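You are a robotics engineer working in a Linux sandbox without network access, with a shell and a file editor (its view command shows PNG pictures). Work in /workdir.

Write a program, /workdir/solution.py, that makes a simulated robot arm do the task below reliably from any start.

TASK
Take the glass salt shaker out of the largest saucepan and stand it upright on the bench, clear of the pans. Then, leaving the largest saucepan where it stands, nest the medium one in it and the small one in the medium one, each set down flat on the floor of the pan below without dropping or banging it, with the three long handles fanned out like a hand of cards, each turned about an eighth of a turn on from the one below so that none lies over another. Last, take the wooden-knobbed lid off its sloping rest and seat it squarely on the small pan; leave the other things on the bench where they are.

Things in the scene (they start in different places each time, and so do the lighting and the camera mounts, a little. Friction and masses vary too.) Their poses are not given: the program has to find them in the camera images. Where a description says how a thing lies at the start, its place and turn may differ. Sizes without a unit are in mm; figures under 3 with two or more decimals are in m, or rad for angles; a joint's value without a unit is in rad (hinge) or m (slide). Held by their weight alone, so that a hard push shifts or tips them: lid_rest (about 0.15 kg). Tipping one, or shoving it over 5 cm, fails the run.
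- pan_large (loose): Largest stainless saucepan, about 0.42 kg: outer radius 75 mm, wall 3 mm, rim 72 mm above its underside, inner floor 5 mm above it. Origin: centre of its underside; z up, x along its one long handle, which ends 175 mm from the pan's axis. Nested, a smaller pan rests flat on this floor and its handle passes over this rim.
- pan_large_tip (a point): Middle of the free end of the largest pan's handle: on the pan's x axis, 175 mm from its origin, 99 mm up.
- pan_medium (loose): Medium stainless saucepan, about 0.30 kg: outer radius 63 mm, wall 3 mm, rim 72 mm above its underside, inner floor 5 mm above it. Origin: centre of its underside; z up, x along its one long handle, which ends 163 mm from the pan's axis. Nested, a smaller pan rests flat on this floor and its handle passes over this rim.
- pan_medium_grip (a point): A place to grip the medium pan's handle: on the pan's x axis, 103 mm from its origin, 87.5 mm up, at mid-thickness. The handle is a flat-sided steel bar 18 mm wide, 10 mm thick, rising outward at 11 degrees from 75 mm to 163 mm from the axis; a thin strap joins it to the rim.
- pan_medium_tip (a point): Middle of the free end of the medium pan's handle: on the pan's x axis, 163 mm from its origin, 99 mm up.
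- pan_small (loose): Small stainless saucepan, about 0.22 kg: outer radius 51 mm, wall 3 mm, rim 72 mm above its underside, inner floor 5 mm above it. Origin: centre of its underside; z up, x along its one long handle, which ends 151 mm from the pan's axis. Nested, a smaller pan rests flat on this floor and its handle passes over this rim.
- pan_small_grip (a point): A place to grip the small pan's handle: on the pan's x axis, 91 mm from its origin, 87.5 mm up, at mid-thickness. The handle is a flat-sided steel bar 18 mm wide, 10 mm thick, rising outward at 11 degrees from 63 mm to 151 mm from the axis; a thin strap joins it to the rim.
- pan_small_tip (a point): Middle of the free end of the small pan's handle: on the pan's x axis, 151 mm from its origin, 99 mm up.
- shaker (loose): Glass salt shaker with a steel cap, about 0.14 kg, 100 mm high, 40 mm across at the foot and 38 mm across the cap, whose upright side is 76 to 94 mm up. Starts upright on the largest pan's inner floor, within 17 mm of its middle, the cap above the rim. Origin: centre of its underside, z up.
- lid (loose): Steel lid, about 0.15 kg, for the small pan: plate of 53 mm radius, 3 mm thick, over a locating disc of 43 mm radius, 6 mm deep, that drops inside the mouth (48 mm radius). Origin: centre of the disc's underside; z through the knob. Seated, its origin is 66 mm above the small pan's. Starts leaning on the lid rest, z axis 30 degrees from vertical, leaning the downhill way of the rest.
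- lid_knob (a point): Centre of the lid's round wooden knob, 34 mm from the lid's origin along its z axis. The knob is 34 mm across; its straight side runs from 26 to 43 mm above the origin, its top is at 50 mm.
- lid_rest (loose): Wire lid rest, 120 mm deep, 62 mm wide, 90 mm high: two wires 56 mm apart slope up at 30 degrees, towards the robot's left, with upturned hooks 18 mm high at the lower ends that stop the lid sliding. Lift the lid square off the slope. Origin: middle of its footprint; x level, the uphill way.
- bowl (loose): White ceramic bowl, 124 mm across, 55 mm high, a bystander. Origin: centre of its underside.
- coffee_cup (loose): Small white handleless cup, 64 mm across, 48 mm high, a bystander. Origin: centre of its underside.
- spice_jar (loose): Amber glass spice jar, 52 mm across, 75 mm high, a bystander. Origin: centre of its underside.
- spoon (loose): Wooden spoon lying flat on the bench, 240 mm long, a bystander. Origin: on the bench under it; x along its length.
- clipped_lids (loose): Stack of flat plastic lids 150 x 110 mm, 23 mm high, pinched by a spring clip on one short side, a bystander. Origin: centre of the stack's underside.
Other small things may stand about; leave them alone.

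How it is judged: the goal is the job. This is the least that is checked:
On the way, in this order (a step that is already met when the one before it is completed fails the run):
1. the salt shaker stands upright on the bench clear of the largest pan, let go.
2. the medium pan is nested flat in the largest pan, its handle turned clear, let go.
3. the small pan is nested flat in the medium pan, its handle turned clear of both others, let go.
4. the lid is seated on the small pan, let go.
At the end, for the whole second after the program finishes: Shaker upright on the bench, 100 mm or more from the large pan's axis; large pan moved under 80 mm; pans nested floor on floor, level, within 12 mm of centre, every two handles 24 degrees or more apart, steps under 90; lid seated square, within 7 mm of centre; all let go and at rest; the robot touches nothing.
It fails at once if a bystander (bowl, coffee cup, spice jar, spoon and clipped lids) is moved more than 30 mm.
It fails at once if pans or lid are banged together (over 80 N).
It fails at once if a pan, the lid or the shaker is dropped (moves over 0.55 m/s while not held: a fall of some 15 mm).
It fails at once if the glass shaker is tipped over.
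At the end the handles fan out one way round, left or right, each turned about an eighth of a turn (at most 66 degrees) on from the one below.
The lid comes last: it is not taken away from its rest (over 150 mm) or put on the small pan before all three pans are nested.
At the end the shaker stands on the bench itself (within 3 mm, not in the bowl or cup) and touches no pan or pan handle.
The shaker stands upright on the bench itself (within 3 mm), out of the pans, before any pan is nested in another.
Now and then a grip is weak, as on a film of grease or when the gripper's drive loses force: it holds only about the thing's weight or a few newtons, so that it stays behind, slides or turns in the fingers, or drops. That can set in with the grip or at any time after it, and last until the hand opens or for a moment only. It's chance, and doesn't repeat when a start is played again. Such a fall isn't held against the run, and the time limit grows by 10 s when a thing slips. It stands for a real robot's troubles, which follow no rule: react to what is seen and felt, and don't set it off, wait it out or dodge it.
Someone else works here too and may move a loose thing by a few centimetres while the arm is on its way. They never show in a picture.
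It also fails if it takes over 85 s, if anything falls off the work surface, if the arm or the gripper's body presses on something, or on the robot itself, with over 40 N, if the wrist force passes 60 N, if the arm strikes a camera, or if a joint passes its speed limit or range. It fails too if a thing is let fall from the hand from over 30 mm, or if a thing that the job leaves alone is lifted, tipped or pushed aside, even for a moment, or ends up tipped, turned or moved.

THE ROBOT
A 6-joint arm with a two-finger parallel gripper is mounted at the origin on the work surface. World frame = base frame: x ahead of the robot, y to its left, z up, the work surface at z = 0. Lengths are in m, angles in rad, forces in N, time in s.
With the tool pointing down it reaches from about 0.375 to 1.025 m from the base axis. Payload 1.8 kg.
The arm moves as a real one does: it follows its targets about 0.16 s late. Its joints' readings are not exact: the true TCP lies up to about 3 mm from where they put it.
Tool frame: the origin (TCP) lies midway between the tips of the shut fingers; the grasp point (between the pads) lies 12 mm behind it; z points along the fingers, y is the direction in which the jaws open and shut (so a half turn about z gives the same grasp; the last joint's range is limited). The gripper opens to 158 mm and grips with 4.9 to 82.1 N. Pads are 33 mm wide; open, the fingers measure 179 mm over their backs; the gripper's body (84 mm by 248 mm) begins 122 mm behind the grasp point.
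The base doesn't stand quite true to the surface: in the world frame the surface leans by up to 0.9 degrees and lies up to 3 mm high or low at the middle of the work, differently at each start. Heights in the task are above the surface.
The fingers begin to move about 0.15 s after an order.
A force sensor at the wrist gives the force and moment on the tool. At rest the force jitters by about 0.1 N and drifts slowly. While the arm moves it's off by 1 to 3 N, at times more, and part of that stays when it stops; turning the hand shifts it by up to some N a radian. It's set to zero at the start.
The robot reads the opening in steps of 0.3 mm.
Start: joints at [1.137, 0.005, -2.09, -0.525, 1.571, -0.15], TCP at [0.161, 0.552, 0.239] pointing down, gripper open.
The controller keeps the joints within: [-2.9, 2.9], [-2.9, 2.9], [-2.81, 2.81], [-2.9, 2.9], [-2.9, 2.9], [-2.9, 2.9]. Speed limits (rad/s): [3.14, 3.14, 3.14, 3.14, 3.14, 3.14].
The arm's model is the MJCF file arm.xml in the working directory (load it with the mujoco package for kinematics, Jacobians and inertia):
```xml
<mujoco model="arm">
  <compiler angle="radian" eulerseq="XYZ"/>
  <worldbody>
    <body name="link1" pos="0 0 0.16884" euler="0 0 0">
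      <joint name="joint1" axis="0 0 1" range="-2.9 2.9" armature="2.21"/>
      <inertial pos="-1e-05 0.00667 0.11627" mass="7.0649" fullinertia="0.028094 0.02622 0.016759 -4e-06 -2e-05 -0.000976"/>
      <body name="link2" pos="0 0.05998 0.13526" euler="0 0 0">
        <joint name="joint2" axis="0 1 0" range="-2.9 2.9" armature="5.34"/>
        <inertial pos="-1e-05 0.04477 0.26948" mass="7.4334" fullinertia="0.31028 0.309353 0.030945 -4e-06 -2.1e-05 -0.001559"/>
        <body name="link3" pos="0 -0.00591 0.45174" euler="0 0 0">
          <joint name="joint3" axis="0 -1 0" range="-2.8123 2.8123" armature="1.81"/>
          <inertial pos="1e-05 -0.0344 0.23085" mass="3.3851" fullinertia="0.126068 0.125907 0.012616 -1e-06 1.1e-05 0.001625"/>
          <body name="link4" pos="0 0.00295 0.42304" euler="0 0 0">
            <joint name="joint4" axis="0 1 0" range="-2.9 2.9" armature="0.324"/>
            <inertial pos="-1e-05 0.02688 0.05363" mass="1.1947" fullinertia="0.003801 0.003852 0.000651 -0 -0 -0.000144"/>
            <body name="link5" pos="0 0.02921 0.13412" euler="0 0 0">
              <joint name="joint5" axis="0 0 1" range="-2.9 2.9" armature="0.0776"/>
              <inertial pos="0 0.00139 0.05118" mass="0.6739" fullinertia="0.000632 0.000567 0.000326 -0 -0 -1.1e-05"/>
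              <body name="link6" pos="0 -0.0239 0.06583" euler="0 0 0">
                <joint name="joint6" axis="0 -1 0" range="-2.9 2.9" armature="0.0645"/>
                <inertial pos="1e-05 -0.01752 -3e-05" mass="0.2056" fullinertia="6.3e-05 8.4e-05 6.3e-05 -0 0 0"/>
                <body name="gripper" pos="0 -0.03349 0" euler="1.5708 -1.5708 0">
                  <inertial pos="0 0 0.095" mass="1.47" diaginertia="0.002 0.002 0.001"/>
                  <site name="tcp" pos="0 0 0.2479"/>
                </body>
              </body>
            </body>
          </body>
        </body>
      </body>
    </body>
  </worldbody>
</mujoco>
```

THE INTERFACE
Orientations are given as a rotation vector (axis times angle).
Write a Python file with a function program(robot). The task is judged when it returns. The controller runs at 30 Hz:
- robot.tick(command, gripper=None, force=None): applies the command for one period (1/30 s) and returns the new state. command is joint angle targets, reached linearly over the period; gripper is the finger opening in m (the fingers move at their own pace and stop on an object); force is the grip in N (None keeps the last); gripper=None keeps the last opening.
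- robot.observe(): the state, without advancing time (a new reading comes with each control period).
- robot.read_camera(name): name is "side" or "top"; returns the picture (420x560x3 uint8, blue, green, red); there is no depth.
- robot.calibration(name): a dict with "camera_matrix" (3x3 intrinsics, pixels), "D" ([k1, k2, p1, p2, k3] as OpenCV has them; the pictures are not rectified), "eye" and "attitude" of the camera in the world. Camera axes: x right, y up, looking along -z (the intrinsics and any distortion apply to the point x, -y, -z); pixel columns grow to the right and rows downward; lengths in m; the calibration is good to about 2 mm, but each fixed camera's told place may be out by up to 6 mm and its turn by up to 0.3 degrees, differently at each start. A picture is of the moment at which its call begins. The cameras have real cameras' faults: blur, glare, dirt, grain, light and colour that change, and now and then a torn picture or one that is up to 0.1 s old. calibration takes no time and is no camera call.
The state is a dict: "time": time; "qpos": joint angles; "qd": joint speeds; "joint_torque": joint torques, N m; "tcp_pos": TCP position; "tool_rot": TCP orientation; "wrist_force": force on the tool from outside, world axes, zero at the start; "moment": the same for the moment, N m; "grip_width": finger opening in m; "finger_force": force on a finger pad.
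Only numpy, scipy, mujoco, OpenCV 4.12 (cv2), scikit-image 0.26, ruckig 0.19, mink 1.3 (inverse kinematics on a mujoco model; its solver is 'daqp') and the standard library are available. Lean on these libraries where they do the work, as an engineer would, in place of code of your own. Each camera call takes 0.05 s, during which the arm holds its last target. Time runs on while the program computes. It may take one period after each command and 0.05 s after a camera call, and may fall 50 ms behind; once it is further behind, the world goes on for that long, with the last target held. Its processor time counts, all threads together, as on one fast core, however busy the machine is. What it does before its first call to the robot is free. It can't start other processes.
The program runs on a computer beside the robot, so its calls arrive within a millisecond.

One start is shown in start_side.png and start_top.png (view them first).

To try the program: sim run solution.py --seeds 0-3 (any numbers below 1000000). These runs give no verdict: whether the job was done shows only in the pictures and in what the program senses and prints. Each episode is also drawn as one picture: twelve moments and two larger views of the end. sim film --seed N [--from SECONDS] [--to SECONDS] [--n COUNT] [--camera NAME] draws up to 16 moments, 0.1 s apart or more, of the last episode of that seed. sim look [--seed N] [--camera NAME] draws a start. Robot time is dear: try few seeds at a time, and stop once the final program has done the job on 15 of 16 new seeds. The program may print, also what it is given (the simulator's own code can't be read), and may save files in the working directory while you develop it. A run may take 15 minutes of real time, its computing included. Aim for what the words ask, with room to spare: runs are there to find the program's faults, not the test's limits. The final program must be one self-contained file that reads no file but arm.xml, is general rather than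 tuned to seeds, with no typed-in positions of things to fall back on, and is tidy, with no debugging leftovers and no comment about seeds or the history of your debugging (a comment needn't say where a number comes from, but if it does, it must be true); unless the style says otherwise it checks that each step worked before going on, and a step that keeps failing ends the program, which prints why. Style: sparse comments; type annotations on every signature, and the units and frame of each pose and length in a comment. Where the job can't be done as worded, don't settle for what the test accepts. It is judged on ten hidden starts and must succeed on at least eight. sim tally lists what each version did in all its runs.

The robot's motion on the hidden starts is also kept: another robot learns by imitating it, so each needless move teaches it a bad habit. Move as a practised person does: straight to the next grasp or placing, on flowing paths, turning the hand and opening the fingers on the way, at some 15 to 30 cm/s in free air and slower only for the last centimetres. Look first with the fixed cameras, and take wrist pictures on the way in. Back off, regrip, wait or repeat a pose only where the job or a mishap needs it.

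```bash
cd /workdir; ls -la; sim --help; nproc; cat arm.xml | head -5
```

View /workdir/start_side.png

View /workdir/start_top.png

```text
total 720
drwxr-xr-x  3 agent agent   4096 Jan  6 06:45 .
drwxr-xr-x 23 root  root    4096 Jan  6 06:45 ..
-rw-r--r--  1 agent agent   2087 Jan  1  1970 arm.xml
drwxr-xr-x  2 agent agent   4096 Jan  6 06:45 pics
-rw-r--r--  1 agent agent 450519 Jan  1  1970 start_side.png
-rw-r--r--  1 agent agent 267177 Jan  1  1970 start_top.png
usage: sim [-h] {run,look,film,tally} ...

positional arguments:
  {run,look,film,tally}

options:
  -h, --help            show this help message and exit
4
<mujoco model="arm">
  <compiler angle="radian" eulerseq="XYZ"/>
  <worldbody>
    <body name="link1" pos="0 0 0.16884" euler="0 0 0">
      <joint name="joint1" axis="0 0 1" range="-2.9 2.9" armature="2.21"/>
```

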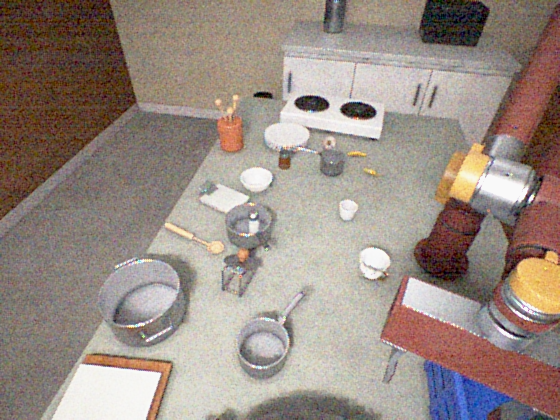

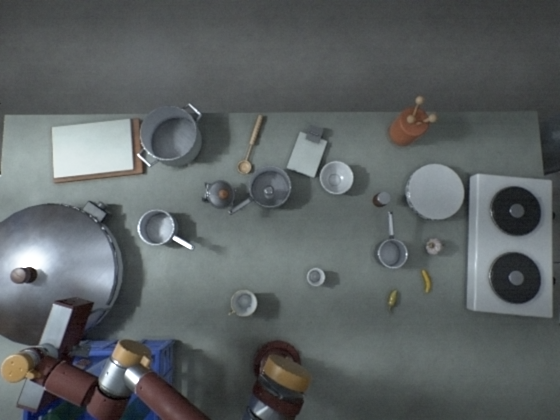

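```bash
cd /workdir; for c in run look film tally; do sim $c --help; done; ls pics; sim look --seed 1; sim look --seed 2 --camera top; python -c "import cv2,sys;print(cv2.__version__,sys.version)"; pip list 2>/dev/null
```

```text
usage: sim run [-h] [--seeds SEEDS] [--film] program

positional arguments:
  program

options:
  -h, --help     show this help message and exit
  --seeds SEEDS
  --film
usage: sim look [-h] [--seed SEED] [--camera CAMERA]

options:
  -h, --help       show this help message and exit
  --seed SEED
  --camera CAMERA
usage: sim film [-h] [--seed SEED] [--from START] [--to STOP] [--n N]
                [--camera CAMERA]

options:
  -h, --help       show this help message and exit
  --seed SEED
  --from START
  --to STOP
  --n N
  --camera CAMERA
usage: sim tally [-h] [program]

positional arguments:
  program

options:
  -h, --help  show this help message and exit
picture: /workdir/pics/look_1.png
picture: /workdir/pics/look_2.png
4.12.0 3.13.15 (main, Aug  5 2026, 12:25:43) [GCC 15.3.0]
```

View /workdir/pics/look_1.png

View /workdir/pics/look_2.png

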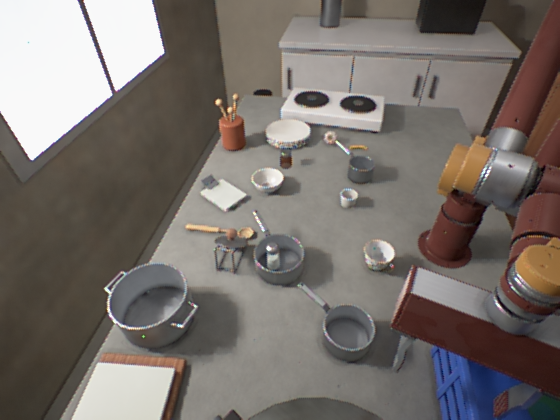

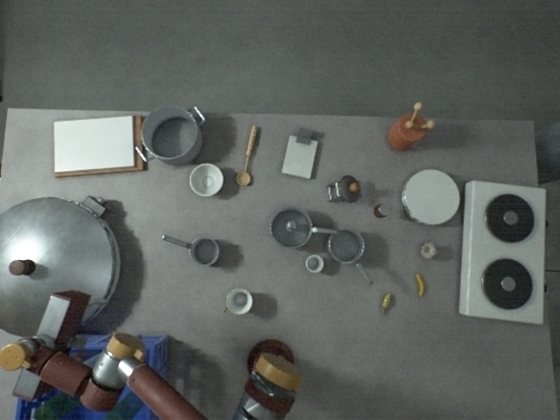

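```bash
cd /workdir; mkdir -p data dev; cat > dev/grab.py <<'E'
import numpy as np, pickle, time, os
def program(robot):
    s=robot.observe()
    d={'state':s,'cal':{c:robot.calibration(c) for c in('top','side')},'top':[],'side':[]}
    for i in range(5):
        for c in('top','side'): d[c].append(robot.read_camera(c))
    n=len(os.listdir('/workdir/data'))
    pickle.dump(d,open('/workdir/data/g_%d.pkl'%time.time_ns(),'wb'))
    print(s,d['cal'],robot.observe()['time'], os.getcwd())
E
time sim run dev/grab.py --seeds 0-1; ls data pics
```

```text
seed 0: ran (1.8 s)
  peaks (forces smoothed over 0.04 s; joint_speed as a share of its limit): {'wrist_N': 0.12, 'joint_speed': 0.0}
  printed:
    {'time': 0.0, 'qpos': array([ 1.13652119,  0.00551761, -2.09050251, -0.51829186,  1.57091293,
           -0.15050298]), 'qd': array([-0.00221022, -0.00043416,  0.00012005, -0.0015234 , -0.00491687,
            0.00020148]), 'joint_torque': array([-8.09174886e-03, -3.85056152e+01,  3.09221729e+01, -5.50517900e+00,
           -2.13951061e-02,  2.94476527e-03]), 'tcp_pos': array([0.16003147, 0.55006674, 0.23704937]), 'tool_rot': array([ 2.5106995 ,  1.88306691, -0.00966883]), 'wrist_force': array([0., 0., 0.]), 'moment': array([-5.19305724e-05, -7.30679744e-04,  4.41995776e-04]), 'finger_force': 0.0, 'grip_width': 0.15787199999999998} {'top': {'camera_matrix': array([[374.24333333,   0.        , 279.5       ],
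           [  0.        , 374.24333333, 209.5       ],
           [  0.        ,   0.        ,   1.        ]]), 'D': array([-0.05,  0.06,  0.  ,  0.  ,  0.  ]), 'eye': array([ 0.39374496, -0.03297715,  1.39885131]), 'attitude': array([ 0.10310173, -0.09298792, -1.57632246])}, 'side': {'camera_matrix': array([[342.4925 ,   0.     , 279.115  ],
           [  0.     , 342.09875, 208.65125],
           [  0.     ,   0.     ,   1.     ]]), 'D': array([-0.05472,  0.0615 ,  0.0004 ,  0.00075, -0.02051]), 'eye': array([0.39735128, 0.7965908 , 0.8650933 ]), 'attitude': array([ 0.103256  , -1.1752383 , -2.69914512])}} 0.5 /workdir
seed 1: ran (1.8 s)
  peaks (forces smoothed over 0.04 s; joint_speed as a share of its limit): {'wrist_N': 0.15, 'joint_speed': 0.0}
  printed:
    {'time': 0.0, 'qpos': array([ 1.13666254,  0.0055194 , -2.09050311, -0.51831689,  1.57100427,
           -0.15049928]), 'qd': array([-3.13760500e-03,  4.39747948e-06,  2.15210036e-04, -1.25945994e-03,
           -3.22374063e-03,  1.15825555e-03]), 'joint_torque': array([-3.41771369e-01, -3.79946478e+01,  3.11112745e+01, -5.52731036e+00,
           -2.82480866e-02,  6.63311909e-03]), 'tcp_pos': array([0.15993147, 0.55010766, 0.23705297]), 'tool_rot': array([ 2.51064269,  1.88329368, -0.00970531]), 'wrist_force': array([0., 0., 0.]), 'moment': array([0.00846899, 0.00564567, 0.00319121]), 'finger_force': 0.0, 'grip_width': 0.15787199999999998} {'top': {'camera_matrix': array([[374.24333333,   0.        , 279.5       ],
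           [  0.        , 374.24333333, 209.5       ],
           [  0.        ,   0.        ,   1.        ]]), 'D': array([-0.05,  0.06,  0.  ,  0.  ,  0.  ]), 'eye': array([ 0.39349895, -0.00955906,  1.41924226]), 'attitude': array([ 0.09612121, -0.09345464, -1.58894046])}, 'side': {'camera_matrix': array([[342.4925 ,   0.     , 279.115  ],
           [  0.     , 342.09875, 208.65125],
           [  0.     ,   0.     ,   1.     ]]), 'D': array([-0.05472,  0.0615 ,  0.0004 ,  0.00075, -0.02051]), 'eye': array([0.40751   , 0.81882959, 0.87103403]), 'attitude': array([ 0.10821844, -1.18738231, -2.73431589])}} 0.5 /workdir
2 run
data:
g_1799218028761965718.pkl
g_1799218033093750455.pkl

pics:
look_1.png
look_2.png

real	0m20.878s
user	0m0.050s
sys	0m0.024s
```

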